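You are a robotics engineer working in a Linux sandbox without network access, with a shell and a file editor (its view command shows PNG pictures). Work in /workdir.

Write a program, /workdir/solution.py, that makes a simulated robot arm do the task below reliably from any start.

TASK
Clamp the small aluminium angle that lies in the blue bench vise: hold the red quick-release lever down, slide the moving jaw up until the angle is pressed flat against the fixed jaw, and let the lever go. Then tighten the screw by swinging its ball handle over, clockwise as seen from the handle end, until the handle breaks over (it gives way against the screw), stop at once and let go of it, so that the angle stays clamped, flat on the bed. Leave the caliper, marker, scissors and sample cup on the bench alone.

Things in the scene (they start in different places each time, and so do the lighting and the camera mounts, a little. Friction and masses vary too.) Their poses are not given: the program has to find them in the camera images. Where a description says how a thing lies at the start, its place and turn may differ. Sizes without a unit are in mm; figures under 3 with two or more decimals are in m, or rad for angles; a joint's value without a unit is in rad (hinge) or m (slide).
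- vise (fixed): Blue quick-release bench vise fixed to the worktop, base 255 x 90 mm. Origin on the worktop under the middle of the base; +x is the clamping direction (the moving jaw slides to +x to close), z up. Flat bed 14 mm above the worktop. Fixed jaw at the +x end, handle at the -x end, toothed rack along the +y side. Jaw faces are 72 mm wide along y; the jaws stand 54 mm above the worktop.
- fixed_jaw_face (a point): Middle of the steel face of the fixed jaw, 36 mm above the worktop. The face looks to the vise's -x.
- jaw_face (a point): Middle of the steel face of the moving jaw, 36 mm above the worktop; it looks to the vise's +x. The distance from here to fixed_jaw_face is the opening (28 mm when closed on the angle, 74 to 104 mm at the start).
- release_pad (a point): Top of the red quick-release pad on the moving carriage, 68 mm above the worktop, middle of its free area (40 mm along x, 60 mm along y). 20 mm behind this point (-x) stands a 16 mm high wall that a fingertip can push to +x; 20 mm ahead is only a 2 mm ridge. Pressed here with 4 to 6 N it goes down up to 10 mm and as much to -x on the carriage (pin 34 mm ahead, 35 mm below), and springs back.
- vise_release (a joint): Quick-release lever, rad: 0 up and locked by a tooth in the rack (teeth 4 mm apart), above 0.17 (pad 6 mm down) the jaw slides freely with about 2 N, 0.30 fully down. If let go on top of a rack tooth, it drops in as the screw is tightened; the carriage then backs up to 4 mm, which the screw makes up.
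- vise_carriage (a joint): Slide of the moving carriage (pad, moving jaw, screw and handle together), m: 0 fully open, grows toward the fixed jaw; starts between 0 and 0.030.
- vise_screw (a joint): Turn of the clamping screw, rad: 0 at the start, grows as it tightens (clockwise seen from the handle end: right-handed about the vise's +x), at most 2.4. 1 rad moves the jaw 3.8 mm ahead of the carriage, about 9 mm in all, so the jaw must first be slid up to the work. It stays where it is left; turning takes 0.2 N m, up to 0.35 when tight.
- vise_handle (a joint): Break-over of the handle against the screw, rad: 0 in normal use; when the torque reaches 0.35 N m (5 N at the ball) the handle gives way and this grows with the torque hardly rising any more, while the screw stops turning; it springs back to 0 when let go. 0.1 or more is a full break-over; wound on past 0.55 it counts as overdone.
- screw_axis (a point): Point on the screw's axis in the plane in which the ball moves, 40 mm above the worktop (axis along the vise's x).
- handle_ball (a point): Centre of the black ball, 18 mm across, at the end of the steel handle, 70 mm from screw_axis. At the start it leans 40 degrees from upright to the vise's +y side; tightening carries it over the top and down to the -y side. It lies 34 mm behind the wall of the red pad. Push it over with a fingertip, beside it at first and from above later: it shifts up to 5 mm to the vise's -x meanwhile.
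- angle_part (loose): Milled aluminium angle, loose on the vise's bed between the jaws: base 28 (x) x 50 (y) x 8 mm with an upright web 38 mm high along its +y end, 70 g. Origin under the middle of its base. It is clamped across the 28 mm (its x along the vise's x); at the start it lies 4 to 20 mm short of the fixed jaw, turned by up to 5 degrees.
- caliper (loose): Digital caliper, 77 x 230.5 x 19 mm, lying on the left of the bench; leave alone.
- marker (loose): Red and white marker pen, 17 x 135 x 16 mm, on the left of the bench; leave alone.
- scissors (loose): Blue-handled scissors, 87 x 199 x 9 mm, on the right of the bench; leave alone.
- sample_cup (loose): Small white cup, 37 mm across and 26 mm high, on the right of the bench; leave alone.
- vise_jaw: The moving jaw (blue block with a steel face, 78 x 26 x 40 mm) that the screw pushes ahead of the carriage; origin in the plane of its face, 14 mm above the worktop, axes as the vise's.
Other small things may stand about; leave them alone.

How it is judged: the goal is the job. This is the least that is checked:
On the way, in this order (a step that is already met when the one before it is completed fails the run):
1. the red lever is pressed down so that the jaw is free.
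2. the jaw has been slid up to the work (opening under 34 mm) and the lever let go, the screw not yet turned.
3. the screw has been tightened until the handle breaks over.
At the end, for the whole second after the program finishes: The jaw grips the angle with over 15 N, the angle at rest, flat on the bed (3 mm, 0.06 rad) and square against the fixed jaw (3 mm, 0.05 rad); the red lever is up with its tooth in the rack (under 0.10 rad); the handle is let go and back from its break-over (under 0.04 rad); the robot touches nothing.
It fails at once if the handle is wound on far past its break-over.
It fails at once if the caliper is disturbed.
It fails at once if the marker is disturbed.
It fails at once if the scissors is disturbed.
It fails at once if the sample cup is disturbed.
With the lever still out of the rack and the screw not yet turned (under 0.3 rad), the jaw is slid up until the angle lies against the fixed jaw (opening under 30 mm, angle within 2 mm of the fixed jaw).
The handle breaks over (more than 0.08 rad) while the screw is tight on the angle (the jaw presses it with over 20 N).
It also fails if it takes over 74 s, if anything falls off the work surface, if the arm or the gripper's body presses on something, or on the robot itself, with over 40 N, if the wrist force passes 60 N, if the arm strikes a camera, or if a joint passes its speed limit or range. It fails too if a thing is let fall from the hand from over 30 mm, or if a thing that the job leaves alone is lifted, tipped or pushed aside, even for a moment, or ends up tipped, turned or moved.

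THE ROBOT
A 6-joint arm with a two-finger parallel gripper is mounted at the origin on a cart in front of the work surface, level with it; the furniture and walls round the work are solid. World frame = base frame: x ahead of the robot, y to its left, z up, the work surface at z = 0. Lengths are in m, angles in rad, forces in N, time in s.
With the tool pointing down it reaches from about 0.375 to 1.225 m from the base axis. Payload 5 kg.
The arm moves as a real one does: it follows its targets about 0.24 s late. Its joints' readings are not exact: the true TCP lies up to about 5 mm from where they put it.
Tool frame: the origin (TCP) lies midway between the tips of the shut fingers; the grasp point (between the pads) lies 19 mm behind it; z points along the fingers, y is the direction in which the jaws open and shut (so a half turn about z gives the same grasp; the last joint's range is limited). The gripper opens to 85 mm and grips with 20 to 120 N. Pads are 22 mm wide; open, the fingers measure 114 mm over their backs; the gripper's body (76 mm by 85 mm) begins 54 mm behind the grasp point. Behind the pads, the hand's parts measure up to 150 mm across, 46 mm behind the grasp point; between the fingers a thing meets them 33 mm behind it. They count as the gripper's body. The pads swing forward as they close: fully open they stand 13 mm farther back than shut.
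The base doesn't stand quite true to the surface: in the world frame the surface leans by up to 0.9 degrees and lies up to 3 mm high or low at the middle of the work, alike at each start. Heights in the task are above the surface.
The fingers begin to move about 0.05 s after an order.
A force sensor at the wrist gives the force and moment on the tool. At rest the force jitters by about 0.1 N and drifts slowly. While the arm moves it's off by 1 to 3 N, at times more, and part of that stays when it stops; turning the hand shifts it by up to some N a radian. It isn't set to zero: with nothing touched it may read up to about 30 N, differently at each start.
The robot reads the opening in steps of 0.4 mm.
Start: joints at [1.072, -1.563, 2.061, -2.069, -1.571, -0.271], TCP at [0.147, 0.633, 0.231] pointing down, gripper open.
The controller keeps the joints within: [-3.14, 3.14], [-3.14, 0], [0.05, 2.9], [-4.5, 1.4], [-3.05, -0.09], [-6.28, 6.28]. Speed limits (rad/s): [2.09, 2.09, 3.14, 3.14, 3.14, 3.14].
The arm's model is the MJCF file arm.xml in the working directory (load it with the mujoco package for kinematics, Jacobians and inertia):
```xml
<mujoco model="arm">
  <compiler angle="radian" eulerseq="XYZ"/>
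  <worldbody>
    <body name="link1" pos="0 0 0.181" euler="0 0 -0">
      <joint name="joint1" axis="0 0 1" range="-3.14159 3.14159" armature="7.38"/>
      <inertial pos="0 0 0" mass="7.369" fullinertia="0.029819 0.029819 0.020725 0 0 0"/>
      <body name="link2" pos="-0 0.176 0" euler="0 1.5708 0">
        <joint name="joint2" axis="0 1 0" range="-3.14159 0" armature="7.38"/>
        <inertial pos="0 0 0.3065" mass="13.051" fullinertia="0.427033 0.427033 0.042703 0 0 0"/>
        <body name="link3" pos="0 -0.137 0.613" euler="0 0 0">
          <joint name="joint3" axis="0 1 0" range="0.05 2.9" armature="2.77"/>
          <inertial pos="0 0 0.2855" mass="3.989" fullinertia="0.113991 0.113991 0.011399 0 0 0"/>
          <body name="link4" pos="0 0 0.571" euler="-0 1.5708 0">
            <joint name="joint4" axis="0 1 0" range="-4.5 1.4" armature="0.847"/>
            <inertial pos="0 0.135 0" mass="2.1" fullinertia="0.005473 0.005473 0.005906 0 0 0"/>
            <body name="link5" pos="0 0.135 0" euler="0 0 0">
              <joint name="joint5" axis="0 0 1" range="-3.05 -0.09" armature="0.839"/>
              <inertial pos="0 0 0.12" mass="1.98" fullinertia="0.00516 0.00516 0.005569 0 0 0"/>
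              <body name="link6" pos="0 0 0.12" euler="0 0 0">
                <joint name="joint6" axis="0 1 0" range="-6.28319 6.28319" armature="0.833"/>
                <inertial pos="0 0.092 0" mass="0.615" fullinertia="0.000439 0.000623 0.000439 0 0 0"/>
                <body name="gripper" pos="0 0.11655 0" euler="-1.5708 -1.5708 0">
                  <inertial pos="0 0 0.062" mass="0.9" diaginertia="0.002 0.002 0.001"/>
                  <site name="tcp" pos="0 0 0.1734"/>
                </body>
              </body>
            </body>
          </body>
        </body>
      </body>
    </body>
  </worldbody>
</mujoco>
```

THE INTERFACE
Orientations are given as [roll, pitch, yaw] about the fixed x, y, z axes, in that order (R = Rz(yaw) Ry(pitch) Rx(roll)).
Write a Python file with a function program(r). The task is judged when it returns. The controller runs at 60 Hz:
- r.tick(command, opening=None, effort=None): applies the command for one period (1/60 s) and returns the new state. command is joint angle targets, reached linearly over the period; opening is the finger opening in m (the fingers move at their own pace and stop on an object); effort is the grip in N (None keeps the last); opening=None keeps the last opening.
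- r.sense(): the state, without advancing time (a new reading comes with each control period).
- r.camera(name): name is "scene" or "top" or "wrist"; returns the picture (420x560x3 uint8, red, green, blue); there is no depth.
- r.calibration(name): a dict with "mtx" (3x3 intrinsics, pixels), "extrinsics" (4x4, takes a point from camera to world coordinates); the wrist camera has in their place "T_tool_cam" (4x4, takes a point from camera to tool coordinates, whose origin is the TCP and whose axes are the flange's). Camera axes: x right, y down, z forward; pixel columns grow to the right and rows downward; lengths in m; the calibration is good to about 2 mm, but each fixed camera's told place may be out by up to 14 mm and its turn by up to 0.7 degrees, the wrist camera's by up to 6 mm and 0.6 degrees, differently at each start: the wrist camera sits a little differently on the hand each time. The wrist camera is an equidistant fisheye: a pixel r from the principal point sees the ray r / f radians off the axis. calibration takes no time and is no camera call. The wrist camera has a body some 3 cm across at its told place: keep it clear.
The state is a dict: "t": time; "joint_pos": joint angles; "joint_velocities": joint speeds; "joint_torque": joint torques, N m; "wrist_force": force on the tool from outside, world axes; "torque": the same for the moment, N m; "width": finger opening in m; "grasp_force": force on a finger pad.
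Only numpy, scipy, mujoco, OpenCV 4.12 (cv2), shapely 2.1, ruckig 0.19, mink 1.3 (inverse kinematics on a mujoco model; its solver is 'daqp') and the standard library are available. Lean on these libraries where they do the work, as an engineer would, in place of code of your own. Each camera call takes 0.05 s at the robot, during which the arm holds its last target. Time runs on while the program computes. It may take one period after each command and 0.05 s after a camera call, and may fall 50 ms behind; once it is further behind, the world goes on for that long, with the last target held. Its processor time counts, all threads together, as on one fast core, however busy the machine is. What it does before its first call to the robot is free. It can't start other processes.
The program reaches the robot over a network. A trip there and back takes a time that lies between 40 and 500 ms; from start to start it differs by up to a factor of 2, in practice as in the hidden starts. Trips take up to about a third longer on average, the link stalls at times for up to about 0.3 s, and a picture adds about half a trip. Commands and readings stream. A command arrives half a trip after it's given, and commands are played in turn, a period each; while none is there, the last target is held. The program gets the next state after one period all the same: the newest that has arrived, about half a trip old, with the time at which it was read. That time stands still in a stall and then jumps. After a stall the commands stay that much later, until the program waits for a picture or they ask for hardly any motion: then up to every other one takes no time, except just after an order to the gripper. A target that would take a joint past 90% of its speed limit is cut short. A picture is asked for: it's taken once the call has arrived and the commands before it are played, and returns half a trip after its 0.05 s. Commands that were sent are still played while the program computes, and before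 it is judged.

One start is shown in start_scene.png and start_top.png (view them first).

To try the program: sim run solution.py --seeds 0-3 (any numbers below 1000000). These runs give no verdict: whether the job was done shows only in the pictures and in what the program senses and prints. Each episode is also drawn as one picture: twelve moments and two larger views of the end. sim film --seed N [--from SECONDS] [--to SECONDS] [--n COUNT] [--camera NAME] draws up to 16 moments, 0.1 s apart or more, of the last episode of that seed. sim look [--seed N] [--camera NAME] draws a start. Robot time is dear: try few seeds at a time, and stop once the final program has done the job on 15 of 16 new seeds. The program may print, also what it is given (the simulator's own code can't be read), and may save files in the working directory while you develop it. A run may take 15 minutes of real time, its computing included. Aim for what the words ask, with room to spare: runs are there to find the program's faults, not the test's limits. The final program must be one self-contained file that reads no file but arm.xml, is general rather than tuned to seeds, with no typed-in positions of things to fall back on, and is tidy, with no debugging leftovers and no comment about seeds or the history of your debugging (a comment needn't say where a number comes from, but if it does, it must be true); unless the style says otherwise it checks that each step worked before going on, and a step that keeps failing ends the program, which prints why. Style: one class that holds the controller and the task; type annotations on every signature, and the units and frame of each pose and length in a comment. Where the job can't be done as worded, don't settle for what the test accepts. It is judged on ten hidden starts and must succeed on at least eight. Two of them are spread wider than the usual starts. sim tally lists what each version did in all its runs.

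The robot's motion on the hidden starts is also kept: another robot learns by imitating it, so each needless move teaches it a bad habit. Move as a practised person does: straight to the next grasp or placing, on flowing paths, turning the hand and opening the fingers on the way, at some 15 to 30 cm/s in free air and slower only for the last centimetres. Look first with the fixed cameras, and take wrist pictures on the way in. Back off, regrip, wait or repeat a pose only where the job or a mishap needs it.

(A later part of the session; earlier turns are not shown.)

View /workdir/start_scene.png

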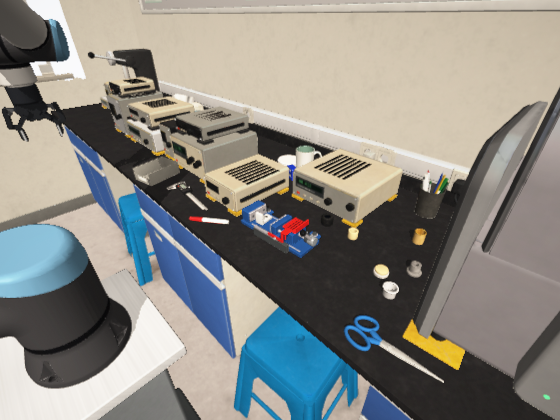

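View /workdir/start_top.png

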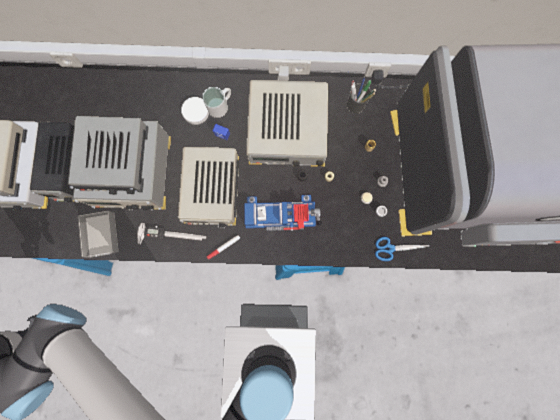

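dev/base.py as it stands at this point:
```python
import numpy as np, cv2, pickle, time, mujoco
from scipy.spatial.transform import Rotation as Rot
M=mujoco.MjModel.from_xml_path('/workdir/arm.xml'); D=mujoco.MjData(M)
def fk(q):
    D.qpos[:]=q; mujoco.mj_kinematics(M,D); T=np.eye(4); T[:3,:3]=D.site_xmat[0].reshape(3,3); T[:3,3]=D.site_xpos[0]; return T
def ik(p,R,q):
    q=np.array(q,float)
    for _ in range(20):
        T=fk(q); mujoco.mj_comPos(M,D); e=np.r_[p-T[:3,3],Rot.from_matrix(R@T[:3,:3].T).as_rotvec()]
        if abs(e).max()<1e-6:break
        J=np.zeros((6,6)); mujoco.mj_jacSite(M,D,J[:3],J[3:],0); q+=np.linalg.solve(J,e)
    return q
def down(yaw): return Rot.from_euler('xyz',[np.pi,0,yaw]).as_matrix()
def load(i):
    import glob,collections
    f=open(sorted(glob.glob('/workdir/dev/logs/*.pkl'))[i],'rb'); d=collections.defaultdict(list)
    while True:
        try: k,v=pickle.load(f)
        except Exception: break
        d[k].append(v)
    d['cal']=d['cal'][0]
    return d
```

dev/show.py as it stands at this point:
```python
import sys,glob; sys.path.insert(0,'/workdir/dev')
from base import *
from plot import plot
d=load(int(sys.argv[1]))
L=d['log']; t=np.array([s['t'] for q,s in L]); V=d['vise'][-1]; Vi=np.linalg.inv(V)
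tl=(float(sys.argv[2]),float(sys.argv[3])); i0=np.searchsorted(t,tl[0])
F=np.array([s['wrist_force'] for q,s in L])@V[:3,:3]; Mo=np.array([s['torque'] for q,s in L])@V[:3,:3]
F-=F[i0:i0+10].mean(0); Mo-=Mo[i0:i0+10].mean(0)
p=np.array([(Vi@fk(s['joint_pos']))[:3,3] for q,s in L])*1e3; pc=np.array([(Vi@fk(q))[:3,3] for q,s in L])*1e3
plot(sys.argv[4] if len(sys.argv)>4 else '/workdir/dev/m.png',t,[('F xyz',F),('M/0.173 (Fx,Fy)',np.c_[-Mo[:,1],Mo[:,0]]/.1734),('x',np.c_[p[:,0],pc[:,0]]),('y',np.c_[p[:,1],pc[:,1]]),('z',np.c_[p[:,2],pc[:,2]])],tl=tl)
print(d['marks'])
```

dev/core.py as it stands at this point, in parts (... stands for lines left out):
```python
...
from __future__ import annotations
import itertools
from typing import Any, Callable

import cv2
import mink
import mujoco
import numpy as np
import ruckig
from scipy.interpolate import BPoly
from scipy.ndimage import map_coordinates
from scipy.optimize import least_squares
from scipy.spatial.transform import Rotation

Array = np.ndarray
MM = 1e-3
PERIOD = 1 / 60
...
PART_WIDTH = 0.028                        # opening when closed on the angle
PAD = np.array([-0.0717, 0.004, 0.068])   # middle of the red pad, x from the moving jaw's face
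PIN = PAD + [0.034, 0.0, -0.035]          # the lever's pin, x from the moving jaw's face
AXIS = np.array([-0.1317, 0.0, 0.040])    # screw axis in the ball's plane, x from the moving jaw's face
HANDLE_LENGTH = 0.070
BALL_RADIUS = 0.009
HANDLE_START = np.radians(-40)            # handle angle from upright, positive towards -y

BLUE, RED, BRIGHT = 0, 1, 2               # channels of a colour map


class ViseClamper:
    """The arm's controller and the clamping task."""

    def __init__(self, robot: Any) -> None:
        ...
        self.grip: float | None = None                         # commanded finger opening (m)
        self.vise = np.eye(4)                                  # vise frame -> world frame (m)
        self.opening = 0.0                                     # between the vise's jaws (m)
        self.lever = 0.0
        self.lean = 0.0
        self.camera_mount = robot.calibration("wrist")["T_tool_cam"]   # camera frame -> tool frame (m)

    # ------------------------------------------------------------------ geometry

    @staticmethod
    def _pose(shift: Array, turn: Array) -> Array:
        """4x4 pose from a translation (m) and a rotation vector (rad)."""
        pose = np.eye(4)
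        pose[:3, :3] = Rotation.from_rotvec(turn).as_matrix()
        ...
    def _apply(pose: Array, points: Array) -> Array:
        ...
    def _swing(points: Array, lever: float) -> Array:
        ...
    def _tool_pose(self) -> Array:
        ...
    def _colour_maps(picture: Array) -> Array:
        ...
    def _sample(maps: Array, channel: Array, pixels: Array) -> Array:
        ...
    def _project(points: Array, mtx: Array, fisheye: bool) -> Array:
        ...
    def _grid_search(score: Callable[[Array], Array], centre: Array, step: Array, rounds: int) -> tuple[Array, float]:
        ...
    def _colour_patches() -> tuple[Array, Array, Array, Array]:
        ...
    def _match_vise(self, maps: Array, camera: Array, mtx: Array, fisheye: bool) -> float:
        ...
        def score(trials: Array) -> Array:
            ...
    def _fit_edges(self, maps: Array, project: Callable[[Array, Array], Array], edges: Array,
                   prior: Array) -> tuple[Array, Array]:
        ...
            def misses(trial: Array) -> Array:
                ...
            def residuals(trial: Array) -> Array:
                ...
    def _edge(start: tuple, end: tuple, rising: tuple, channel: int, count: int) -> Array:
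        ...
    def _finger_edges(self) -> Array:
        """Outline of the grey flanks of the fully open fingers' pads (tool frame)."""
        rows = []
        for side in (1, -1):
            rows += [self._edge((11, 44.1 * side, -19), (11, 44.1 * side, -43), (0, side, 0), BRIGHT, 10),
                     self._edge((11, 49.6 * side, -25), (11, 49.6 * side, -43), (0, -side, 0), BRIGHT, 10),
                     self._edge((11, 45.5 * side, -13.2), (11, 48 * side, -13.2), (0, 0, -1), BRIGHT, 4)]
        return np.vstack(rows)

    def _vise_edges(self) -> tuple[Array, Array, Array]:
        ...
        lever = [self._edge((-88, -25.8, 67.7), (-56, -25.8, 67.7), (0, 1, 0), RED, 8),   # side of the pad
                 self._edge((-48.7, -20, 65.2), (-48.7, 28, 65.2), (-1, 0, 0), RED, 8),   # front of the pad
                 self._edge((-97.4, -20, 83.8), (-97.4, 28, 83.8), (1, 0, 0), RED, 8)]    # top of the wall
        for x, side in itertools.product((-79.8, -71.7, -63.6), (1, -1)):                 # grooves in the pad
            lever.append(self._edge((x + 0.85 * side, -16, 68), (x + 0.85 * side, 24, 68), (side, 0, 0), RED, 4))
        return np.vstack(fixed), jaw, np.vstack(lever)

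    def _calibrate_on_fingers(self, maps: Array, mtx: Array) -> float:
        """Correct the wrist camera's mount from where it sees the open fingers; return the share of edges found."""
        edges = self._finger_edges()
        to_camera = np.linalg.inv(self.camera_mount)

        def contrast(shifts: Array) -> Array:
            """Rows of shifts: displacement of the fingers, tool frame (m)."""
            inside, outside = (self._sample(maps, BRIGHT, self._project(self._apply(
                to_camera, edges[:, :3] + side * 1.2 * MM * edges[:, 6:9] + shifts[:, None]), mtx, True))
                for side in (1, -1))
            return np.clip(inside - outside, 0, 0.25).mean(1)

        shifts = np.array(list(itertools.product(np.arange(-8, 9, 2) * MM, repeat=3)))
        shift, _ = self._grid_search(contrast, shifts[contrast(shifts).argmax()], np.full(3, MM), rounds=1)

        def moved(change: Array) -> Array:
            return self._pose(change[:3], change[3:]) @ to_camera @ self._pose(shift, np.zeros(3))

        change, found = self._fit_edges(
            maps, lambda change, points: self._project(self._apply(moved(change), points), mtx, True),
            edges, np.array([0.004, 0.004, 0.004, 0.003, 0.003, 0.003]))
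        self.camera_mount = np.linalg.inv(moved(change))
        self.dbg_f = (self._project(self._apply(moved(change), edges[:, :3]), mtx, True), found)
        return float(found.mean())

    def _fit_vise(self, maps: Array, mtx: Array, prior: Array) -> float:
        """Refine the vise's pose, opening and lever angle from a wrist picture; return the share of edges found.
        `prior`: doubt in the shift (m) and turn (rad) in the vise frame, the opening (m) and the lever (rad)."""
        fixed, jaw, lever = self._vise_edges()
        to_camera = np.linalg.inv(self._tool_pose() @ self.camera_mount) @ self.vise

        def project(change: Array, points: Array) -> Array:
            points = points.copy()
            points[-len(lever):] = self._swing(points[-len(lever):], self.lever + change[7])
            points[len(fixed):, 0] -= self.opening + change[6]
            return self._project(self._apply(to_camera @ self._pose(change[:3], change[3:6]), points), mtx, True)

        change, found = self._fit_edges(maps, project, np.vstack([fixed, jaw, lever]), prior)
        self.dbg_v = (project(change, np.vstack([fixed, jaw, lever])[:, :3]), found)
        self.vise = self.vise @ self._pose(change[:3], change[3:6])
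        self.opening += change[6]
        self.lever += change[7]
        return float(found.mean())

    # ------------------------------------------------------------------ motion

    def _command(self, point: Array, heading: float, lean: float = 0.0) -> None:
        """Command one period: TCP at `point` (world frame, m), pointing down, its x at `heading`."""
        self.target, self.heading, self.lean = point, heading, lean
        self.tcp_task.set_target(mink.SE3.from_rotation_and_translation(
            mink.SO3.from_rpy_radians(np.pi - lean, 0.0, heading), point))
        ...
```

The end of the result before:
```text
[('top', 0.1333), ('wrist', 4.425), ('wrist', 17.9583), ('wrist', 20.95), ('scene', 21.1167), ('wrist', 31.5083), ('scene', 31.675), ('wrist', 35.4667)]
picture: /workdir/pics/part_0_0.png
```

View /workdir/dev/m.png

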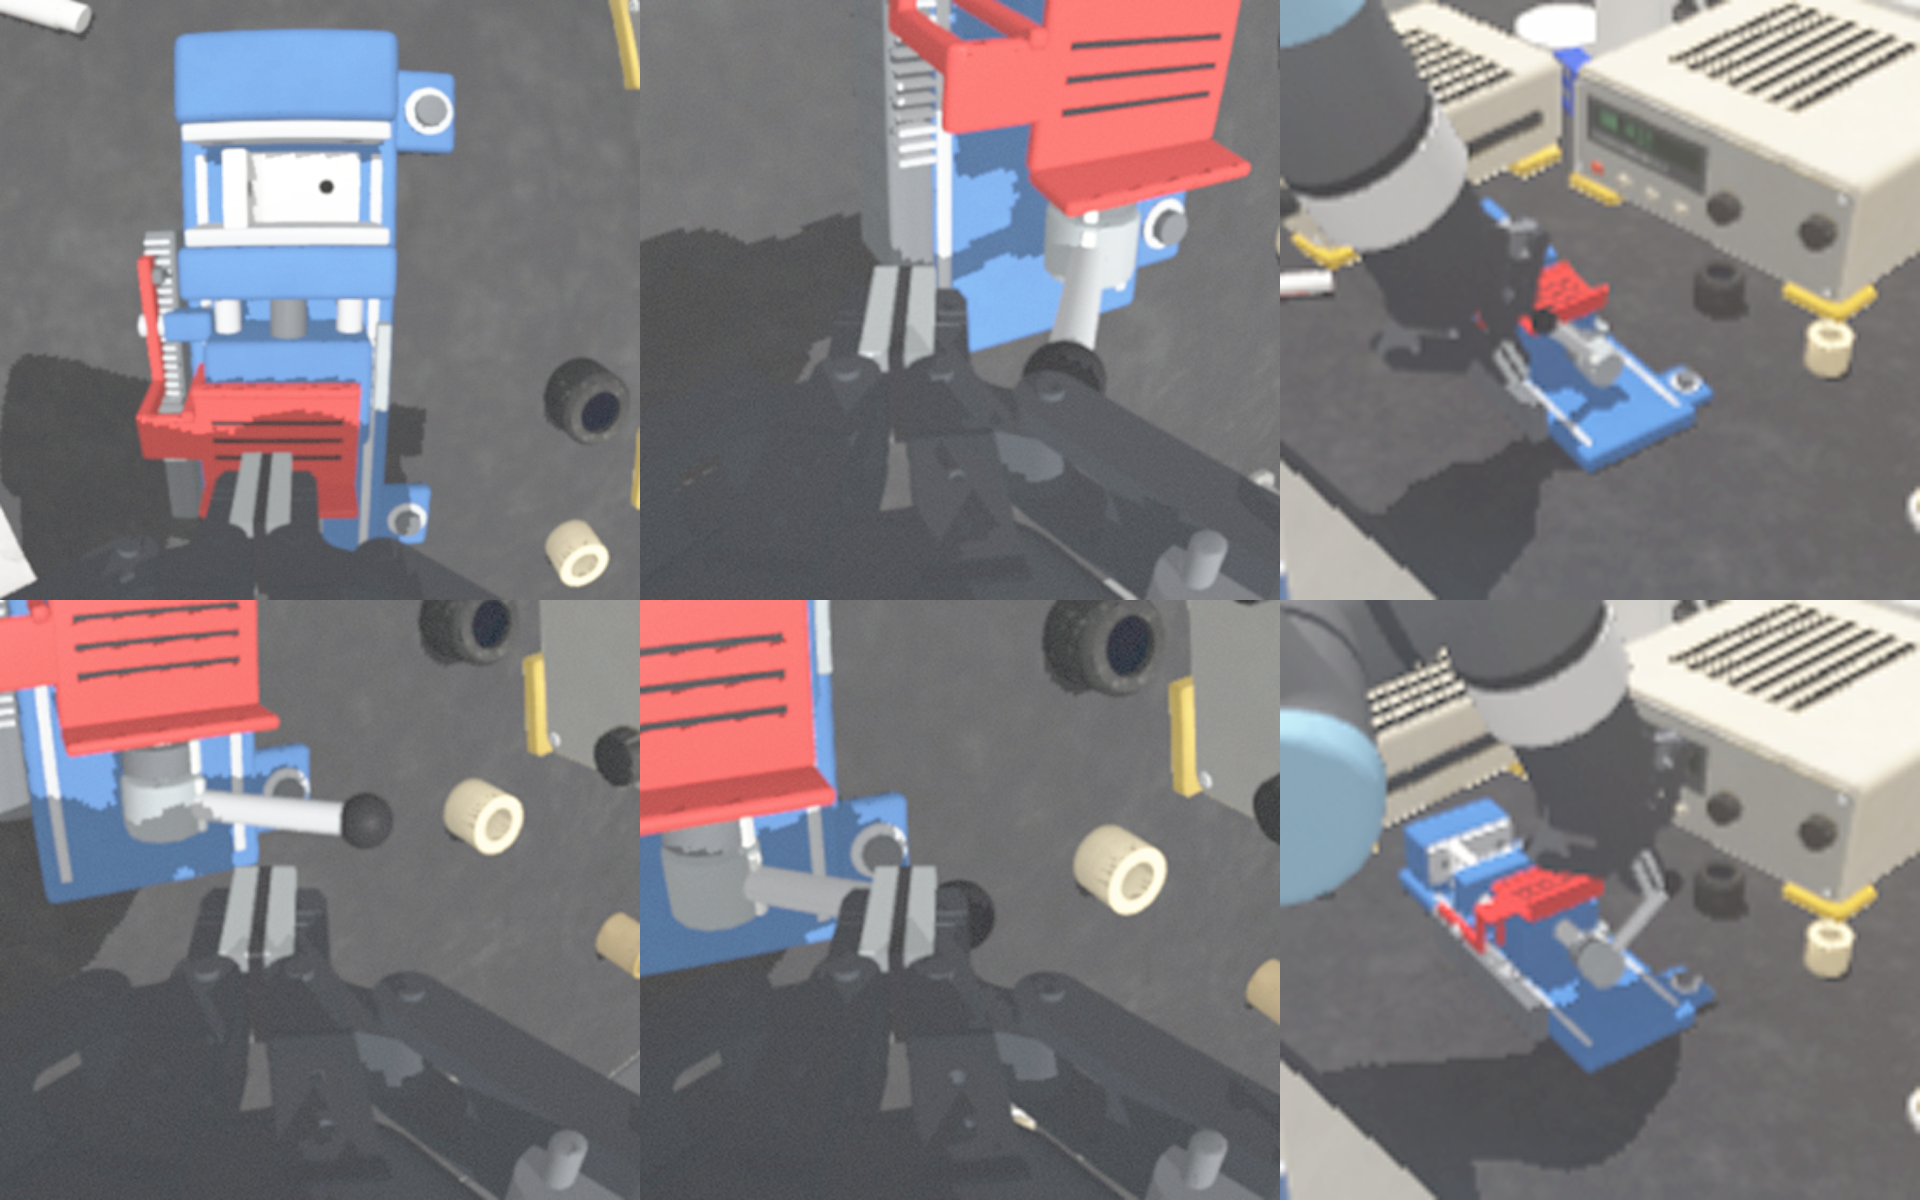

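```bash
cd /workdir/dev; cat > t2.py <<'E'
import os,sys; sys.path.insert(0,'/workdir/dev'); os.chdir('/workdir')
from core import *
from base import load,fk
d=load(-1);P=d['pics']
class R:
    def sense(s): return P[0][2]
    def calibration(s,n): return d['cal'][n]
c=ViseClamper(R());K=d['cal']['wrist']['mtx'];print(K)
c._calibrate_on_fingers(c._colour_maps(P[1][1]),K); print(c.camera_mount[:3,3]-d['cal']['wrist']['T_tool_cam'][:3,3])
V=d['vise'][-1];out=[]
for i,w,l in [(2,.0273,.14),(3,.0273,.14),(5,.031,0),(7,.031,0)]:
    c.vise=V.copy();c.opening=w;c.lever=l;c.state=P[i][2]
    s=c._fit_vise(c._colour_maps(P[i][1]),K,np.array([.002,.002,.002,.002,.002,.003,.003,.03]));print(i,s,(np.linalg.inv(V)@c.vise)[:3,3]*1e3,c.opening,c.lever)
    im=cv2.resize((255*(P[i][1]/255)**.6).astype('u1'),None,fx=3,fy=3,interpolation=cv2.INTER_CUBIC)
    px=lambda u:tuple(((u+.5)*3-.5).round().astype(int))
    for u,o in zip(*c.dbg_v): cv2.circle(im,px(u),2,(0,255,0) if o else (255,255,0),-1)
    C=np.linalg.inv(c._tool_pose()@c.camera_mount)@c.vise
    for a in range(-40,100,10):
        u=c._project(c._apply(C,AXIS+[-c.opening,-.07*np.sin(np.radians(a)),.07*np.cos(np.radians(a))]),K,True);cv2.circle(im,px(u),3,(255,0,255),-1);cv2.putText(im,str(a),px(u),0,.4,(255,255,255))
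    for y in (-7,7):
      for x in (-11,11): cv2.circle(im,px(c._project(c._apply(np.linalg.inv(c.camera_mount),np.array([x,y,0])*MM),K,True)),2,(0,255,255),-1)
    out.append(im[100:1050,400:1300,::-1]); print((np.linalg.inv(c.vise)@c._tool_pose())[:3,3])
cv2.imwrite('dev/m.png',np.vstack([np.hstack(out[:2]),np.hstack(out[2:])]))
E
python t2.py
```

View /workdir/dev/m.png

```text
[[325.1922621    0.         276.27605708]
 [  0.         325.1922621  208.27402719]
 [  0.           0.           1.        ]]
[ 0.0031545  -0.00359396  0.00564811]
2 0.6666666666666666 [ 0.00394587 -0.01856042  0.01123992] 0.027204842335823834 0.14361488938391043
[-0.09977446  0.00406217  0.11295268]
3 0.3157894736842105 [-0.4284802  -1.39949751  0.92079111] 0.02710079820226028 0.11807896485089926
[-0.16046886  0.06638664  0.05963834]
5 0.38596491228070173 [-1.28207547 -1.69842925 -1.9635448 ] 0.02796212928941964 -0.014551857205753962
[-0.15951159 -0.03968897  0.08992969]
7 0.43859649122807015 [-0.19210815 -1.12228618  0.38509555] 0.030108290801983923 -0.05604516918002534
[-0.16081592 -0.00337812  0.13068771]
```

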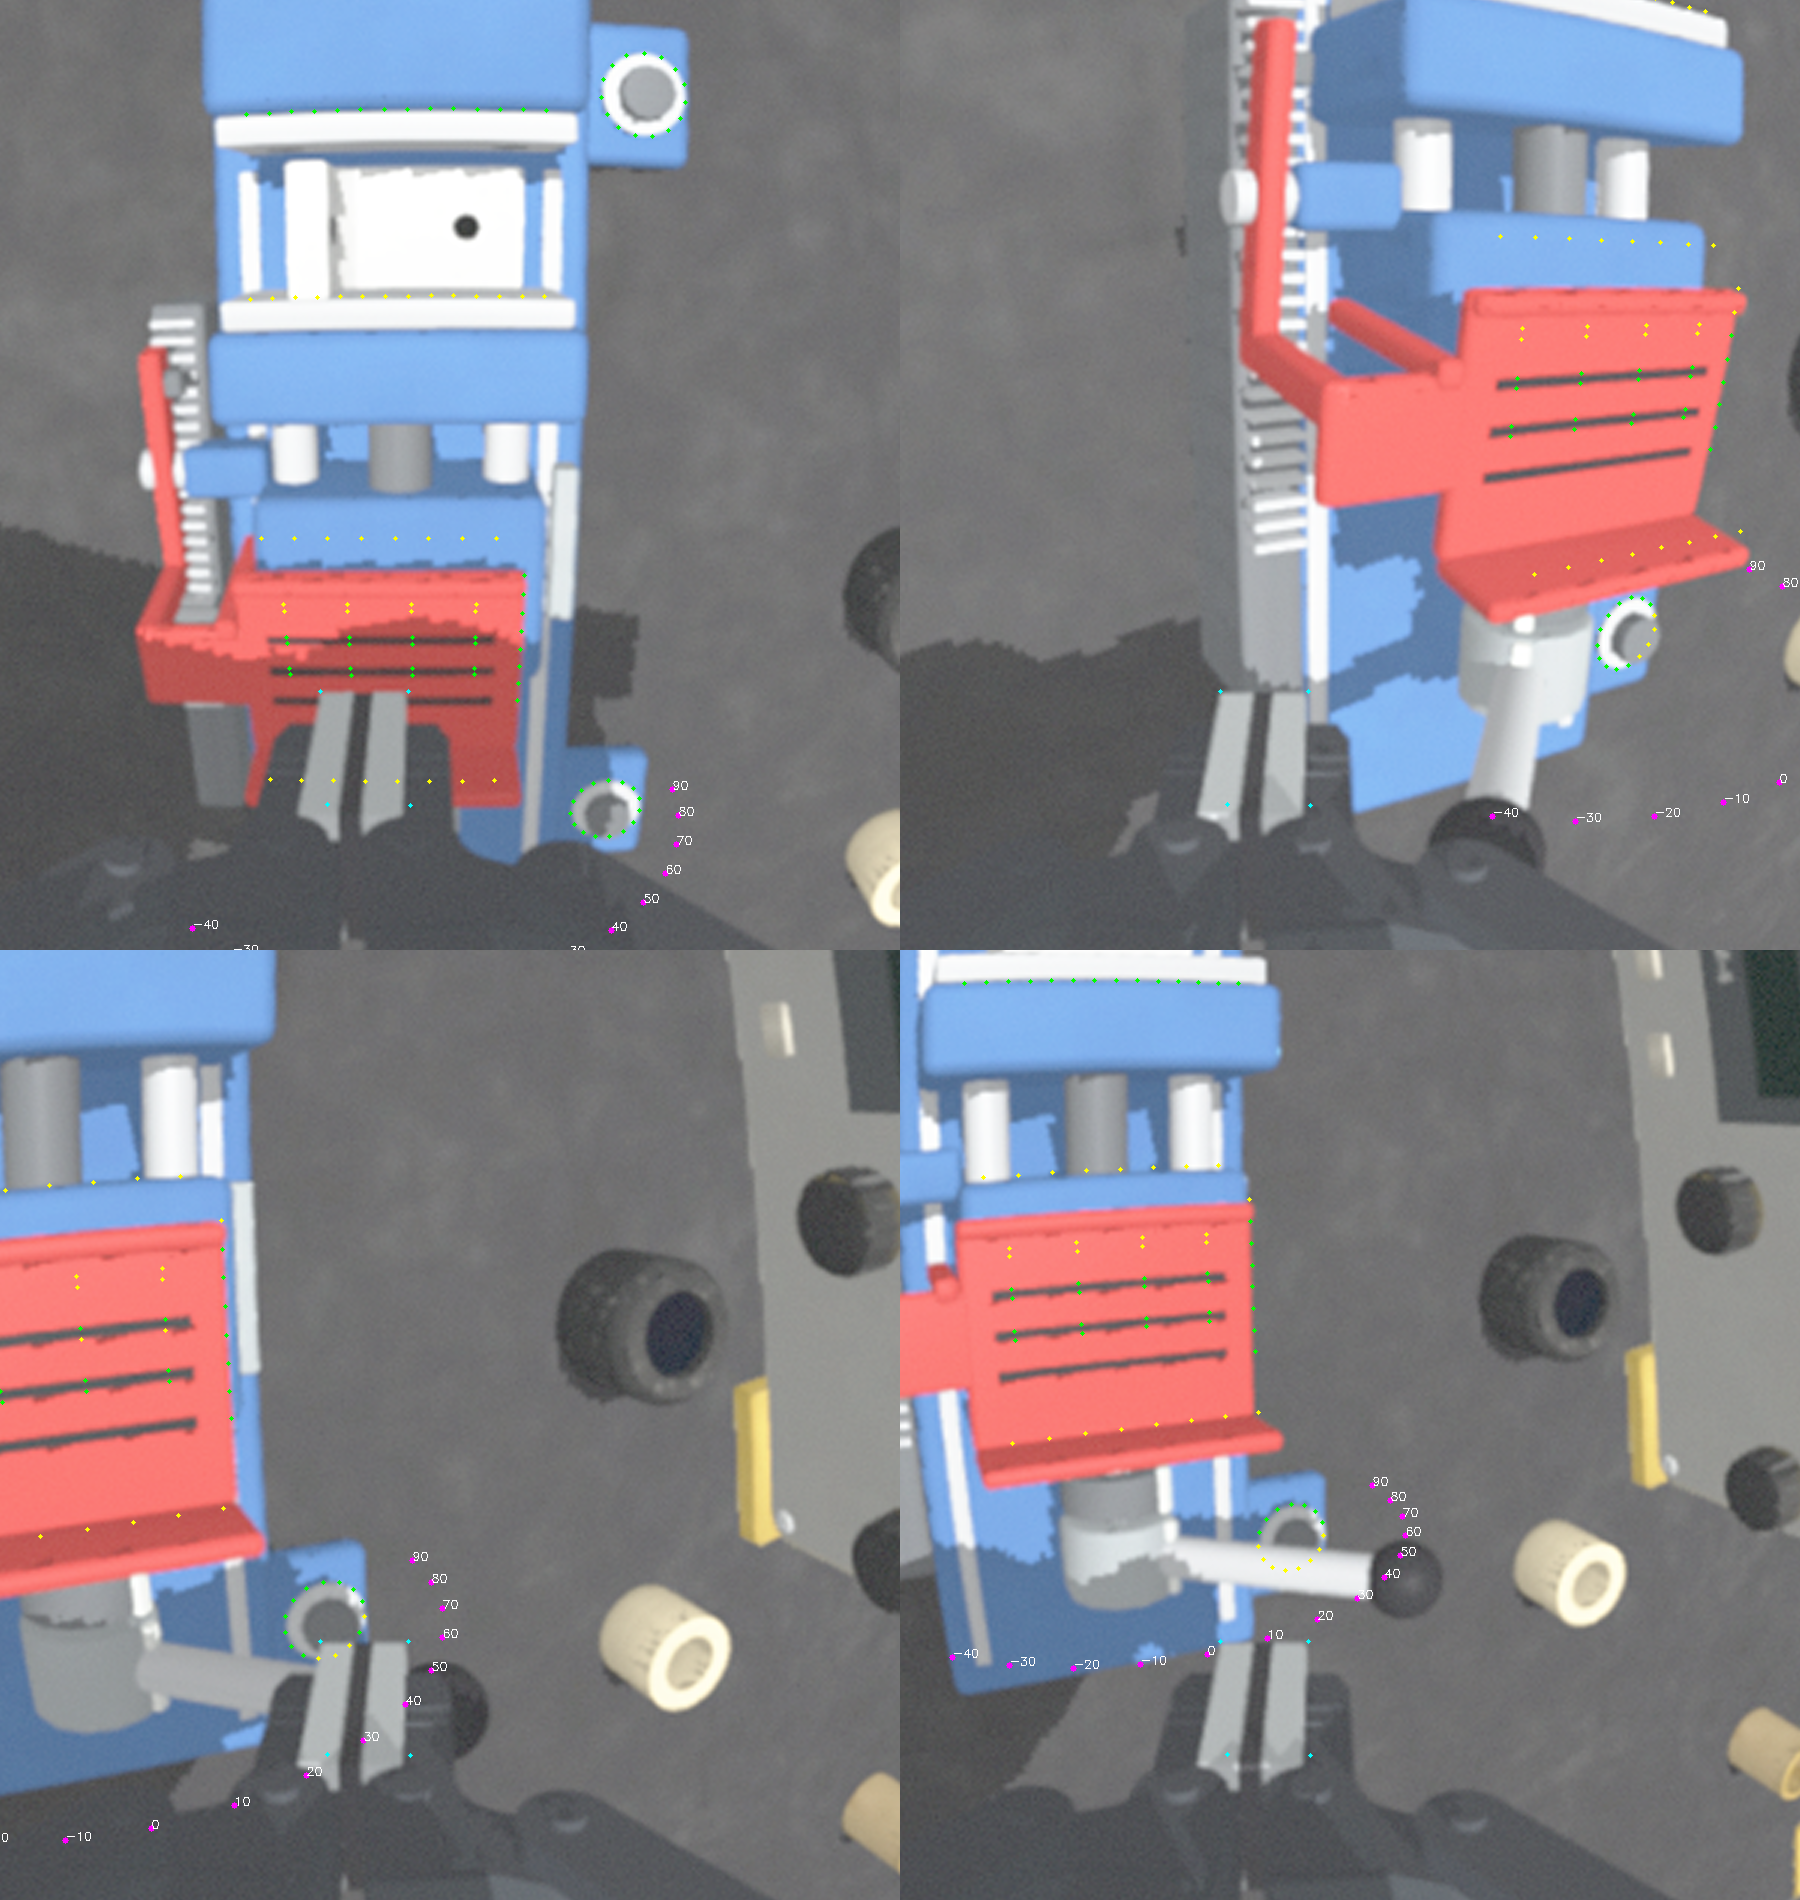

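```bash
cd /workdir; python - <<'E'
s=open('dev/core.py').read()
head=s[:s.index("    # ------------------------------------------------------------------ motion")]
head=head.replace("-19), (11, 44.1 * side, -43)","-23), (11, 44.1 * side, -47)").replace("-25), (11, 49.6 * side, -43)","-29), (11, 49.6 * side, -47)").replace("-13.2","-17.4")
head="".join(l for l in head.splitlines(True) if "self.dbg_" not in l)
a=head.index("BLUE, RED, BRIGHT"); b=head.index("    # ------------------------------------------------------------------ geometry")
head=head[:a]+'''# The hand, in the tool frame (m).
TIP_EDGE = np.array([0.011, 0.0, 0.0])    # the edge of the shut fingertips that works the pad and the ball
SENSOR = np.array([0.0, 0.0, -0.290])     # point about which the wrist moment is given

# The job.
PAD_TOUCH = PAD + [0.009, 0.0, 0.0]       # where TIP_EDGE lands on the pad, x from the moving jaw's face (m)
LEVER_DOWN = 0.255                        # between free (0.17) and the lever's stop (0.30)
SEATED_OPENING = 0.0293                   # widest opening that counts as slid up to the work (m)
PUSH_LEAN = np.radians(20)                # hand leans to the vise's +y, so that it can lift the ball at first
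TIGHT_FORCE = 4.3                         # at the ball: between turning (2.9 N) and breaking over (5 N)
BREAK_OVER = 0.24                         # how far the handle is taken past that force (rad)
ATTEMPTS = 3

BLUE, RED, BRIGHT = 0, 1, 2               # channels of a colour map


class ViseClamper:
    """The arm's controller and the clamping task.

    A stance is the TCP's x, y, z (m), the turn of the tool's x from the frame's x and the lean of
    the hand towards the tool's -x (rad), in the vise frame unless it is called a world stance.
    """

    def __init__(self, robot: Any) -> None:
        self.robot = robot
        self.state = robot.sense()
        model = mujoco.MjModel.from_xml_path("arm.xml")
        self.measured = mink.Configuration(model)
        self.commanded = mink.Configuration(model, self.state["joint_pos"])
        self.tcp_task = mink.FrameTask("tcp", "site", position_cost=1.0, orientation_cost=1.0)
        self.timing = ruckig.Ruckig(1, PERIOD)
        self.along = ruckig.InputParameter(1)            # distance commanded along the current path (m)
        tool = self._tool_pose()
        self.stance = np.r_[tool[:3, 3], np.arctan2(tool[1, 0], tool[0, 0]), 0.0]   # commanded world stance
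        self.grip: float | None = None                   # commanded finger opening (m)
        self.tare = np.zeros(6)                          # wrist force (N) and moment (N m) untouched, world axes
        wrist = robot.calibration("wrist")
        self.wrist_mtx = wrist["mtx"]
        self.camera_mount = wrist["T_tool_cam"]          # wrist camera frame -> tool frame (m)
        self.vise = np.eye(4)                            # vise frame -> world frame (m)
        self.opening = 0.0                               # between the vise's jaws (m)
        self.lever = 0.0                                 # quick-release lever (rad)
        self.handle = HANDLE_START                       # from upright, towards the vise's -y (rad)

'''+head[b:]
open('solution.py','w').write(head+'''    def _scan_carriage(self, maps: Array) -> None:
        """Find the opening and the lever angle roughly, the vise's pose being known."""
        _, jaw, lever = self._vise_edges()
        to_camera = np.linalg.inv(self._tool_pose() @ self.camera_mount) @ self.vise
        edges = np.vstack([jaw, lever])
        openings, angles = np.arange(0.026, 0.106, MM), np.arange(0.0, 0.19, 0.02)
        swung = np.array([np.vstack([jaw[:, :3], self._swing(lever[:, :3], angle)]) for angle in angles])
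        scores = self._contrast(maps, edges, swung - openings[:, None, None, None] * [1, 0, 0], to_camera)
        row, column = np.unravel_index(scores.argmax(), scores.shape)
        self.opening, self.lever = openings[row], angles[column]

    # ------------------------------------------------------------------ motion and touch

    def _command(self, stance: Array) -> None:
        """Command a world stance for one period."""
        self.stance = stance
        self.tcp_task.set_target(mink.SE3.from_rotation_and_translation(
            mink.SO3.from_rpy_radians(np.pi, -stance[4], stance[3]), stance[:3]))
        for _ in range(2):
            self.commanded.integrate_inplace(
                mink.solve_ik(self.commanded, [self.tcp_task], PERIOD, "daqp", damping=1e-9, limits=[]), PERIOD)
        self.state = self.robot.tick(self.commanded.q, self.grip)

    def _to_world(self, stance: Array) -> Array:
        """World stance of a stance in the vise frame."""
        heading = np.arctan2(self.vise[1, 0], self.vise[0, 0])
        return np.r_[self._apply(self.vise, stance[:3]), heading + stance[3], stance[4]]

    def _tip(self, point: Array) -> Array:
        """Measured place, vise frame (m), of a point given in the tool frame (m)."""
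        return self._apply(np.linalg.inv(self.vise) @ self._tool_pose(), point)

    def _start_path(self) -> None:
        """Begin a new path, from rest."""
        self.along.current_position = self.along.current_velocity = self.along.current_acceleration = [0.0]

    def _advance(self, path: Callable[[float], Array], goal: float, speed: float) -> bool:
        """One period along path(distance) -> world stance towards `goal` (m), at up to `speed` (m/s); True once there."""
        self.along.target_position, self.along.max_velocity = [goal], [speed]
        self.along.max_acceleration, self.along.max_jerk = [0.7], [6.0]
        output = ruckig.OutputParameter(1)
        result = self.timing.update(self.along, output)
        output.pass_to_input(self.along)
        self._command(path(output.new_position[0]))
        return result == ruckig.Result.Finished

    def _feel(self, path: Callable[[float], Array], goal: float, speed: float, reached: float, lead: float) -> bool:
        """Like _advance, but the command never runs more than `lead` (m) ahead of the distance that the arm
        is known to have `reached` (m), which bounds the overshoot however late the readings come."""
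        allowed = max(reached + lead, self.along.target_position[0] if self.along.current_position[0] else 0.0)
        return self._advance(path, min(goal, allowed), speed) and goal <= allowed

    def _glide(self, via: list[Array], end: Array, speed: float) -> None:
        """Move on a Bezier curve with control points `via` (vise frame, m) to the stance `end`,
        turning the hand on the way, at up to `speed` (m/s)."""
        start, end = self.stance, self._to_world(end)
        controls = np.array([start[:3], *(self._apply(self.vise, point) for point in via), end[:3]])
        points = BPoly(controls[:, None], [0, 1])(np.linspace(0, 1, 200))
        distance = np.r_[0, np.cumsum(np.linalg.norm(np.diff(points, axis=0), axis=1))]
        length = max(distance[-1], 1e-6)
        stances = make_interp_spline(distance, np.c_[points, start[3:] + np.outer(distance / length, end[3:] - start[3:])], k=1)
        speed = min(speed, TURN_RATE * length / (abs(end[3] - start[3]) + 1e-6))
        self._start_path()
        while not self._advance(stances, length, speed):
            pass

    def _settle(self, tolerance: float) -> None:
        """Hold the command until the TCP is within `tolerance` (m) of it."""
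        deadline = self.state["t"] + 2.0
        while np.linalg.norm(self._tool_pose()[:3, 3] - self.stance[:3]) > tolerance and self.state["t"] < deadline:
            self._command(self.stance)

    def _wrench(self) -> Array:
        """Wrist force (N) and moment (N m) as read, world axes."""
        return np.r_[self.state["wrist_force"], self.state["torque"]]

    def _force(self) -> Array:
        """Force on TIP_EDGE (N, vise frame). The moment, which is much the steadier reading,
        gives the part across the hand, the force reading the part along it."""
        wrench = self._wrench() - self.tare
        arm = self._tool_pose()[:3, :3] @ (TIP_EDGE - SENSOR)
        return (arm * (arm @ wrench[:3]) + np.cross(wrench[3:], arm)) / (arm @ arm) @ self.vise[:3, :3]

    # ------------------------------------------------------------------ the task

    def _wrist_picture(self) -> Array:
        """Colour maps of a wrist picture, taken as the arm comes to its commanded stance."""
        self._settle(0.002)
        picture = self.robot.camera("wrist")
        self.state = self.robot.sense()
        self.tare = self._wrench()
        return self._colour_maps(picture)

    def find_vise(self) -> None:
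        """Place the vise roughly from a fixed camera."""
        for name in ("top", "scene", "top"):
            camera = self.robot.calibration(name)
            maps = self._colour_maps(self.robot.camera(name))
            if self._match_vise(maps, camera["extrinsics"], camera["mtx"], fisheye=False) > 0.6:
                return
        raise RuntimeError("the fixed cameras do not show the vise")

    def measure_vise(self) -> None:
        """Move in over the red pad, and place the vise exactly, relative to the fingers, from a wrist picture."""
        told_mount = self.camera_mount
        for _ in range(ATTEMPTS):
            self._glide([], np.r_[PAD + [0.02 - self.opening, 0.0, 0.125], 0.0, 0.0], 0.30)
            maps = self._wrist_picture()
            self.camera_mount = told_mount
            rough = self.vise, self.opening
            fingers = self._calibrate_on_fingers(maps)
            if self._match_vise(maps, self._tool_pose() @ self.camera_mount, self.wrist_mtx, fisheye=True) < 0.6:
                self.vise, self.opening = rough
            elif self._fit_vise(maps, np.array([0.005, 0.005, 0.005, 0.01, 0.01, 0.05, 0.005, 0.001])) > 0.6 and fingers > 0.6:
                return
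        raise RuntimeError("the wrist camera cannot make out the vise and the fingers")

    def _press_lever(self) -> bool:
        """Bring the shut fingers onto the pad and follow its arc down; True if the lever was felt to go down."""
        run_in = 0.006   # from the start of the slow stroke to the pad as seen (m)
        spoke = PAD_TOUCH - PIN
        radius = np.hypot(spoke[0], spoke[2])
        direction = np.array([-spoke[2], 0.0, spoke[0]]) / radius
        start = PAD_TOUCH - [self.opening + TIP_EDGE[0], 0.0, 0.0] - run_in * direction
        touch, touched, clear = run_in, False, -0.01   # distances along the stroke (m)

        def path(distance: float) -> Array:
            swing = self._swing(PAD_TOUCH, max(distance - touch, 0.0) / radius) - PAD_TOUCH
            return self._to_world(np.r_[start + min(distance, touch) * direction + swing, 0.0, 0.0])

        self.grip = 0.0
        self._glide([start + [0.008, 0.0, 0.015]], np.r_[start, 0.0, 0.0], 0.20)
        self._start_path()
        deadline = self.state["t"] + 4.0
        while self.state["t"] < deadline:
            tcp, pressing = self._tip(np.zeros(3)), self._force()[2]
            reached = (tcp[2] - start[2]) / direction[2]
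            if not touched and pressing > 2.5 and reached > -0.004:
                touch, touched = float(np.clip(run_in, clear, reached)), True   # a stall can hide the very moment
            elif not touched:
                clear, touch = reached, float(np.clip(reached, run_in, 2.5 * run_in))
            goal = touch + radius * LEVER_DOWN
            done = self._feel(path, goal, 0.025, reached, lead=0.010)
            if done and touched and np.linalg.norm(self._tool_pose()[:3, 3] - self.stance[:3]) < 0.0015:
                self.vise = self.vise @ self._pose([0.0, 0.0, (touch - run_in) * direction[2]], np.zeros(3))
                return pressing > 2.5
        return False

    def _slide_jaw(self) -> None:
        """Drag the carriage by the pressed pad, briskly up to the angle, then on until it is felt to stop."""
        start = self.stance
        forward = np.r_[self.vise[:3, 0], 0.0, 0.0]
        travel = max(self.opening - PART_WIDTH - 0.0005, 0.0)

        def path(distance: float) -> Array:
            return start + distance * forward

        self._start_path()
        deadline = self.state["t"] + 6.0
        while -self._force()[0] < 6.0 and self.state["t"] < deadline:
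            reached = (self._tool_pose()[:3, 3] - start[:3]) @ forward[:3]
            if self._advance(path, min(max(travel, reached + 0.0012), travel + 0.005), 0.07) and reached > travel + 0.004:
                break

    def _release_lever(self) -> None:
        """Let the pad rise along its arc, so that the carriage stays put, and lift away."""
        tcp = self._apply(np.linalg.inv(self.vise), self.stance[:3])
        pressed = self._swing(PAD_TOUCH, LEVER_DOWN)
        up = tcp + PAD_TOUCH - pressed
        self._start_path()
        radius = np.linalg.norm((PAD_TOUCH - PIN)[[0, 2]])
        while not self._advance(lambda distance: self._to_world(np.r_[
                tcp + self._swing(PAD_TOUCH, LEVER_DOWN - distance / radius) - pressed, 0.0, 0.0]),
                radius * (LEVER_DOWN + 0.05), 0.03):
            pass
        self._glide([up + [0.005, 0.0, 0.015]], np.r_[up + [0.0, 0.008, 0.045], 0.0, 0.0], 0.15)

    def close_jaw(self) -> None:
        """Hold the lever down, slide the jaw up to the angle, let go, and see that it stayed there."""
        for _ in range(ATTEMPTS):
            if self._press_lever():
                self._slide_jaw()
            self._release_lever()
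            maps = self._wrist_picture()
            self._scan_carriage(maps)
            seen = self._fit_vise(maps, np.array([0.001, 0.001, 0.0003, 0.002, 0.002, 0.003, 0.002, 0.03]))
            print(f"jaw slid up: opening {self.opening / MM:.1f} mm, lever {self.lever:.2f} rad")
            if seen > 0.5 and self.opening < SEATED_OPENING:
                return
        raise RuntimeError("the jaw does not stay up against the angle")

    def _push_handle(self) -> bool:
        """Push the ball round with the fingertips' edge until the handle breaks over, and let go; True if it did."""
        run_in = 0.010   # gap to the ball at the start of the push (m)
        axis = AXIS - [self.opening + 0.002, 0.0, 0.0]   # the ball's plane, halfway through its shift to -x
        radius = np.hypot(HANDLE_LENGTH, BALL_RADIUS)
        trail = np.arctan2(BALL_RADIUS, HANDLE_LENGTH)   # of the fingertips' edge behind the ball's centre (rad)
        first = self.handle - run_in / radius
        to_tcp = TIP_EDGE[0] * np.array([0.0, np.cos(PUSH_LEAN), -np.sin(PUSH_LEAN)])

        def outward(angle: float) -> Array:
            return np.array([0.0, -np.sin(angle), np.cos(angle)])

        def stance(distance: float) -> Array:
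            return np.r_[axis + radius * outward(first + distance / radius - trail) + to_tcp, -np.pi / 2, PUSH_LEAN]

        start = stance(0.0)
        self._glide([start[:3] + [0.0, 0.025, 0.06]], start, 0.15)
        self._settle(0.003)
        self._start_path()
        goal = radius * (HANDLE_START + 2.4 - first)
        untouched, recent = [], []
        tight = False
        deadline = self.state["t"] + 15.0
        while self.state["t"] < deadline:
            edge = self._tip(TIP_EDGE) - axis
            angle = np.arctan2(-edge[1], edge[2]) + trail
            reached = radius * (angle - first)
            if reached < run_in / 2:
                untouched.append(self._wrench())
                self.tare = np.median(untouched[-15:], axis=0)
            force = self._force()
            if not recent or self.state["t"] > recent[-1][0]:
                recent = recent[-6:] + [(self.state["t"], reached, -force @ outward(angle + np.pi / 2))]
            _, place, push = np.median(recent, axis=0)
            if not tight and push > TIGHT_FORCE and place > run_in + 0.004:
                tight, goal = True, place + radius * BREAK_OVER
            if np.linalg.norm(force) > 25.0 or (push < 1.0 and place > run_in + 0.008):
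                tight = False
                break
            self.handle = max(self.handle, angle)
            if self._feel(lambda distance: self._to_world(stance(distance)), goal, 0.03, reached, lead=0.022):
                break
        end = stance(self.along.current_position[0])
        back = -outward(self.handle + np.pi / 2)
        self._settle(0.005)
        self._glide([end[:3] + 0.04 * back], end + np.r_[0.04 * back + [0.0, 0.0, 0.04], 0.0, 0.0], 0.15)
        return tight

    def tighten(self) -> None:
        """Swing the handle over until it breaks over."""
        for _ in range(ATTEMPTS):
            if self._push_handle():
                self._settle(0.003)
                print(f"handle broke over, {np.degrees(self.handle):.0f} degrees past upright")
                return
        raise RuntimeError("the handle was not felt to break over")


def program(r: Any) -> None:
    """Do the job, or stop and say why not."""
    clamper = ViseClamper(r)
    try:
        clamper.find_vise()
        clamper.measure_vise()
        clamper.close_jaw()
        clamper.tighten()
    except RuntimeError as reason:
        print(f"stopped: {reason}")
''')
s=open('solution.py').read()
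s=s.replace("import BPoly","import BPoly, make_interp_spline").replace("ATTEMPTS = 3\n","TURN_RATE = 1.8                           # fastest turn of the hand (rad/s)\nATTEMPTS = 3\n")
a=s.index("    def _calibrate_on_fingers"); b=s.index("        def moved(")
s=s[:a]+'''    def _contrast(self, maps: Array, edges: Array, points: Array, to_camera: Array) -> Array:
        """Mean rise in colour across `edges` in a wrist picture, for trial places `points` (..., edges, 3; m)
        in the frame that `to_camera` takes to the camera frame."""
        high, low = (self._sample(maps, edges[:, 9], self._project(
            self._apply(to_camera, points + side * MM * edges[:, 6:9]), self.wrist_mtx, True)) for side in (1, -1))
        return np.clip(np.nan_to_num(high - low), 0, 0.25).mean(-1)

    def _calibrate_on_fingers(self, maps: Array) -> float:
        """Correct the wrist camera's mount from where it sees the open fingers; return the share of edges found."""
        edges = self._finger_edges()
        to_camera = np.linalg.inv(self.camera_mount)
        shifts = np.array(list(itertools.product(np.arange(-9, 9.1, 1.5) * MM, repeat=3)))   # tool frame
        shift = shifts[self._contrast(maps, edges, edges[:, :3] + shifts[:, None], to_camera).argmax()]

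'''+s[b:]
s=s.replace("moved(change), points), mtx, True)","moved(change), points), self.wrist_mtx, True)").replace("maps: Array, mtx: Array, prior","maps: Array, prior").replace("change[3:6]), points), mtx, True)","change[3:6]), points), self.wrist_mtx, True)")
open('solution.py','w').write(s)
E
cat > dev/wrap.py <<'E'

_program=program
def program(r):
    r=_Rec(r); box={}
    def wrap(n):
        f=getattr(ViseClamper,n)
        def g(self,*a,**k):
            box['c']=self; t=self.state['t']; v0=self.vise; o=f(self,*a,**k); r.put('marks',(n,t,self.state['t'])); r.put('vise',self.vise); r.put('mount',self.camera_mount)
            x=''
            if n=='_calibrate_on_fingers': x=((self.camera_mount-r.calibration('wrist')['T_tool_cam'])[:3,3]*1e3).round(1)
            if n in('_press_lever','_fit_vise'): x=(self.vise[:3,3]*1e3).round(1),Rotation.from_matrix(self.vise[:3,:3]).as_euler('xyz',degrees=True).round(2),round(float(self.opening)*1e3,1),'dz',round(float(self.vise[2,3]-v0[2,3])*1e3,2)
            if o is not None: print(' ',n,round(self.state['t'],2),round(float(o),2),x)
            return o
        setattr(ViseClamper,n,g)
    for n in '_match_vise _calibrate_on_fingers _fit_vise _press_lever _slide_jaw _release_lever _push_handle'.split(): wrap(n)
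    _program(r); c=box['c']; r.put('end',dict(t=c.state['t'],opening=c.opening,handle=c.handle))
    for _ in range(30): c._command(c.stance)
    r.camera('wrist')
E
cat > dev/go.sh <<'E'
cd /workdir; cat solution.py dev/rec.py dev/wrap.py > dev/logged.py; sim run dev/logged.py --seeds $1
E
python - <<'E'
# offline check of the lean convention
import mink,numpy as np
print(mink.SO3.from_rpy_radians(np.pi,-np.radians(20),-np.pi/2).as_matrix().round(2))
E
sed -i 's#/.1734#/.29#; s#M/0.173#M/0.29#' dev/show.py; bash dev/go.sh 0-0
```

```text
[[ 0.   -1.   -0.  ]
 [-0.94 -0.   -0.34]
 [ 0.34  0.   -0.94]]
seed 0: ran (2.83 s, 0.06 s of it while the program computed)
  peaks (forces smoothed over 0.04 s; joint_speed as a share of its limit): {'wrist_N': 0.03, 'joint_speed': 0.0}
  printed:
    /workdir/dev/logs/1799215264335.pkl
      _match_vise 0.0 1.06 
      _calibrate_on_fingers 0.37 0.83 [ 3.2 -3.8  3. ]
      _match_vise 0.37 0.48 
      _calibrate_on_fingers 0.57 0.83 [ 3.2 -3.7  3. ]
      _match_vise 0.57 0.48 
      _calibrate_on_fingers 0.82 0.83 [ 3.2 -3.7  1.5]
      _match_vise 0.82 0.48 
    stopped: the wrist camera cannot make out the vise and the fingers
seed 0 drawn, picture: /workdir/pics/film_5_0.png
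1 run
```

```bash
cd /workdir; python - <<'E'
s=open('solution.py').read()
s=s.replace("        output = ruckig.OutputParameter(1)\n","").replace("self.along, output)","self.along, self.step)").replace("output.pass_to","self.step.pass_to").replace("output.new_pos","self.step.new_pos")
s=s.replace("        tool = self._tool_pose()\n        self.stance","        self.step = ruckig.OutputParameter(1)\n        tool = self._tool_pose()\n        self.stance")
s=s.replace("fisheye=False) > 0.6","fisheye=False) > 0.7").replace("fisheye=True) < 0.6","fisheye=True) < 0.7")
open('solution.py','w').write(s)
E
cat > dev/mock.py <<'E'
import os,sys; sys.path[:0]=['/workdir','/workdir/dev']; os.chdir('/workdir')
from solution import *
from base import fk
class R:
    def __init__(s,delay): s.q=s.a=np.array([1.072,-1.563,2.061,-2.069,-1.571,-.271]); s.h=[s.q]*delay; s.t=0; s.log=[]; s.cmd=[]
    def sense(s): return dict(t=s.t,joint_pos=s.h[0],wrist_force=np.zeros(3),torque=np.zeros(3))
    def calibration(s,n): return dict(mtx=np.eye(3),T_tool_cam=np.eye(4))
    def tick(s,q,o):
        s.a=s.a+(q-s.a)/8.2; s.q=s.q+(s.a-s.q)/8.2; s.h=s.h[1:]+[s.q]; s.t+=1/60; s.log.append(s.q); s.cmd.append(q.copy()); return s.sense()
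for x,y,h in [(.58,.04,80),(.45,-.05,110),(.68,.1,65)]:
    r=R(8);c=ViseClamper(r);c.vise=c._pose([x,y,0],[0,0,np.radians(h)]);c.opening=.093
    c._glide([], np.r_[PAD + [0.02 - c.opening, 0.0, 0.125], 0.0, 0.0], 0.30);c._settle(.002);print(r.t)
    print(c._press_lever(),r.t);c._slide_jaw();print(r.t);c._release_lever();c._settle(.002);print(r.t);c.opening=.028;n=len(r.log);print(c._push_handle(),r.t)
    print('joint speed',(abs(np.diff(r.cmd,axis=0)).max(0)*60).round(2))
    ball=c._apply(c.vise,AXIS+[-.028,.045,.0536]);dd=[]
    for q in r.log[n:n+140]:
        b=c._apply(np.linalg.inv(fk(q)),ball);dd.append(np.linalg.norm(b-np.clip(b,[-.011,-.014,-.06],[.011,.014,0]))-.009)
    print((np.array(dd[::6])*1e3).round())
E
python dev/mock.py && bash dev/go.sh 0-0
```

```text
3.866666666666658
False 8.900000000000022
12.16666666666685
13.850000000000268
False 17.350000000000296
joint speed [0.72 0.57 0.51 1.43 0.4  1.89]
[41. 41. 40. 38. 35. 30. 22. 14. 11.  8.  2.  1.  4.  6.  7.  7.  8.  7.
  6.  5.  3.  0. -2. -5.]
4.033333333333324
False 9.066666666666697
12.333333333333526
14.016666666666943
False 17.53333333333362
joint speed [0.83 0.41 0.44 1.06 0.47 1.61]
[41. 41. 40. 38. 35. 30. 23. 14. 11.  8.  2.  2.  5.  6.  7.  8.  8.  8.
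  7.  5.  3.  1. -2. -4.]
3.766666666666658
False 8.800000000000017
12.066666666666846
13.750000000000263
False 17.266666666666968
joint speed [0.64 0.44 0.52 1.18 0.55 1.96]
[41. 41. 40. 38. 35. 30. 23. 15. 11.  8.  1.  1.  4.  6.  7.  7.  8.  7.
  7.  5.  3.  1. -2. -5.]
seed 0: ran (25.78 s, 0.05 s of it while the program computed)
  peaks (forces smoothed over 0.04 s; joint_speed as a share of its limit): {'wrist_N': 50.66, 'joint_speed': 0.34}
  printed:
    /workdir/dev/logs/1799215294758.pkl
      _match_vise 0.0 1.06 
      _calibrate_on_fingers 4.12 1.0 [ 3.2 -3.6  1.5]
      _match_vise 4.12 1.39 
      _fit_vise 4.12 0.95 (array([579.9,  39.2,   5.2]), array([ 6.000e-02, -2.900e-01,  7.988e+01]), 93.4, 'dz', 5.22)
      _press_lever 6.58 1.0 (array([579.9,  39.2,   4.3]), array([ 6.000e-02, -2.900e-01,  7.988e+01]), 93.4, 'dz', -0.96)
      _fit_vise 10.39 0.96 (array([579.8,  39.5,   5.1]), array([ 2.00e-02, -1.40e-01,  7.99e+01]), 30.5, 'dz', 0.88)
    jaw slid up: opening 30.5 mm, lever 0.17 rad
      _press_lever 12.74 1.0 (array([5.798e+02, 3.950e+01, 4.000e-01]), array([ 2.00e-02, -1.40e-01,  7.99e+01]), 30.5, 'dz', -4.73)
      _fit_vise 16.98 0.71 (array([580.6,  39.8,   1.4]), array([-1.400e-01,  4.000e-02,  7.981e+01]), 33.1, 'dz', 1.03)
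    jaw slid up: opening 33.1 mm, lever 0.14 rad
      _press_lever 21.62 0.0 (array([580.6,  39.8,   1.4]), array([-1.400e-01,  4.000e-02,  7.981e+01]), 33.1, 'dz', 0.0)
      _fit_vise 23.54 0.96 (array([580.3,  39.4,   3.2]), array([-0.15,  0.37, 79.83]), 31.7, 'dz', 1.78)
    jaw slid up: opening 31.7 mm, lever 0.18 rad
    stopped: the jaw does not stay up against the angle
seed 0 drawn, picture: /workdir/pics/film_6_0.png
1 run
```

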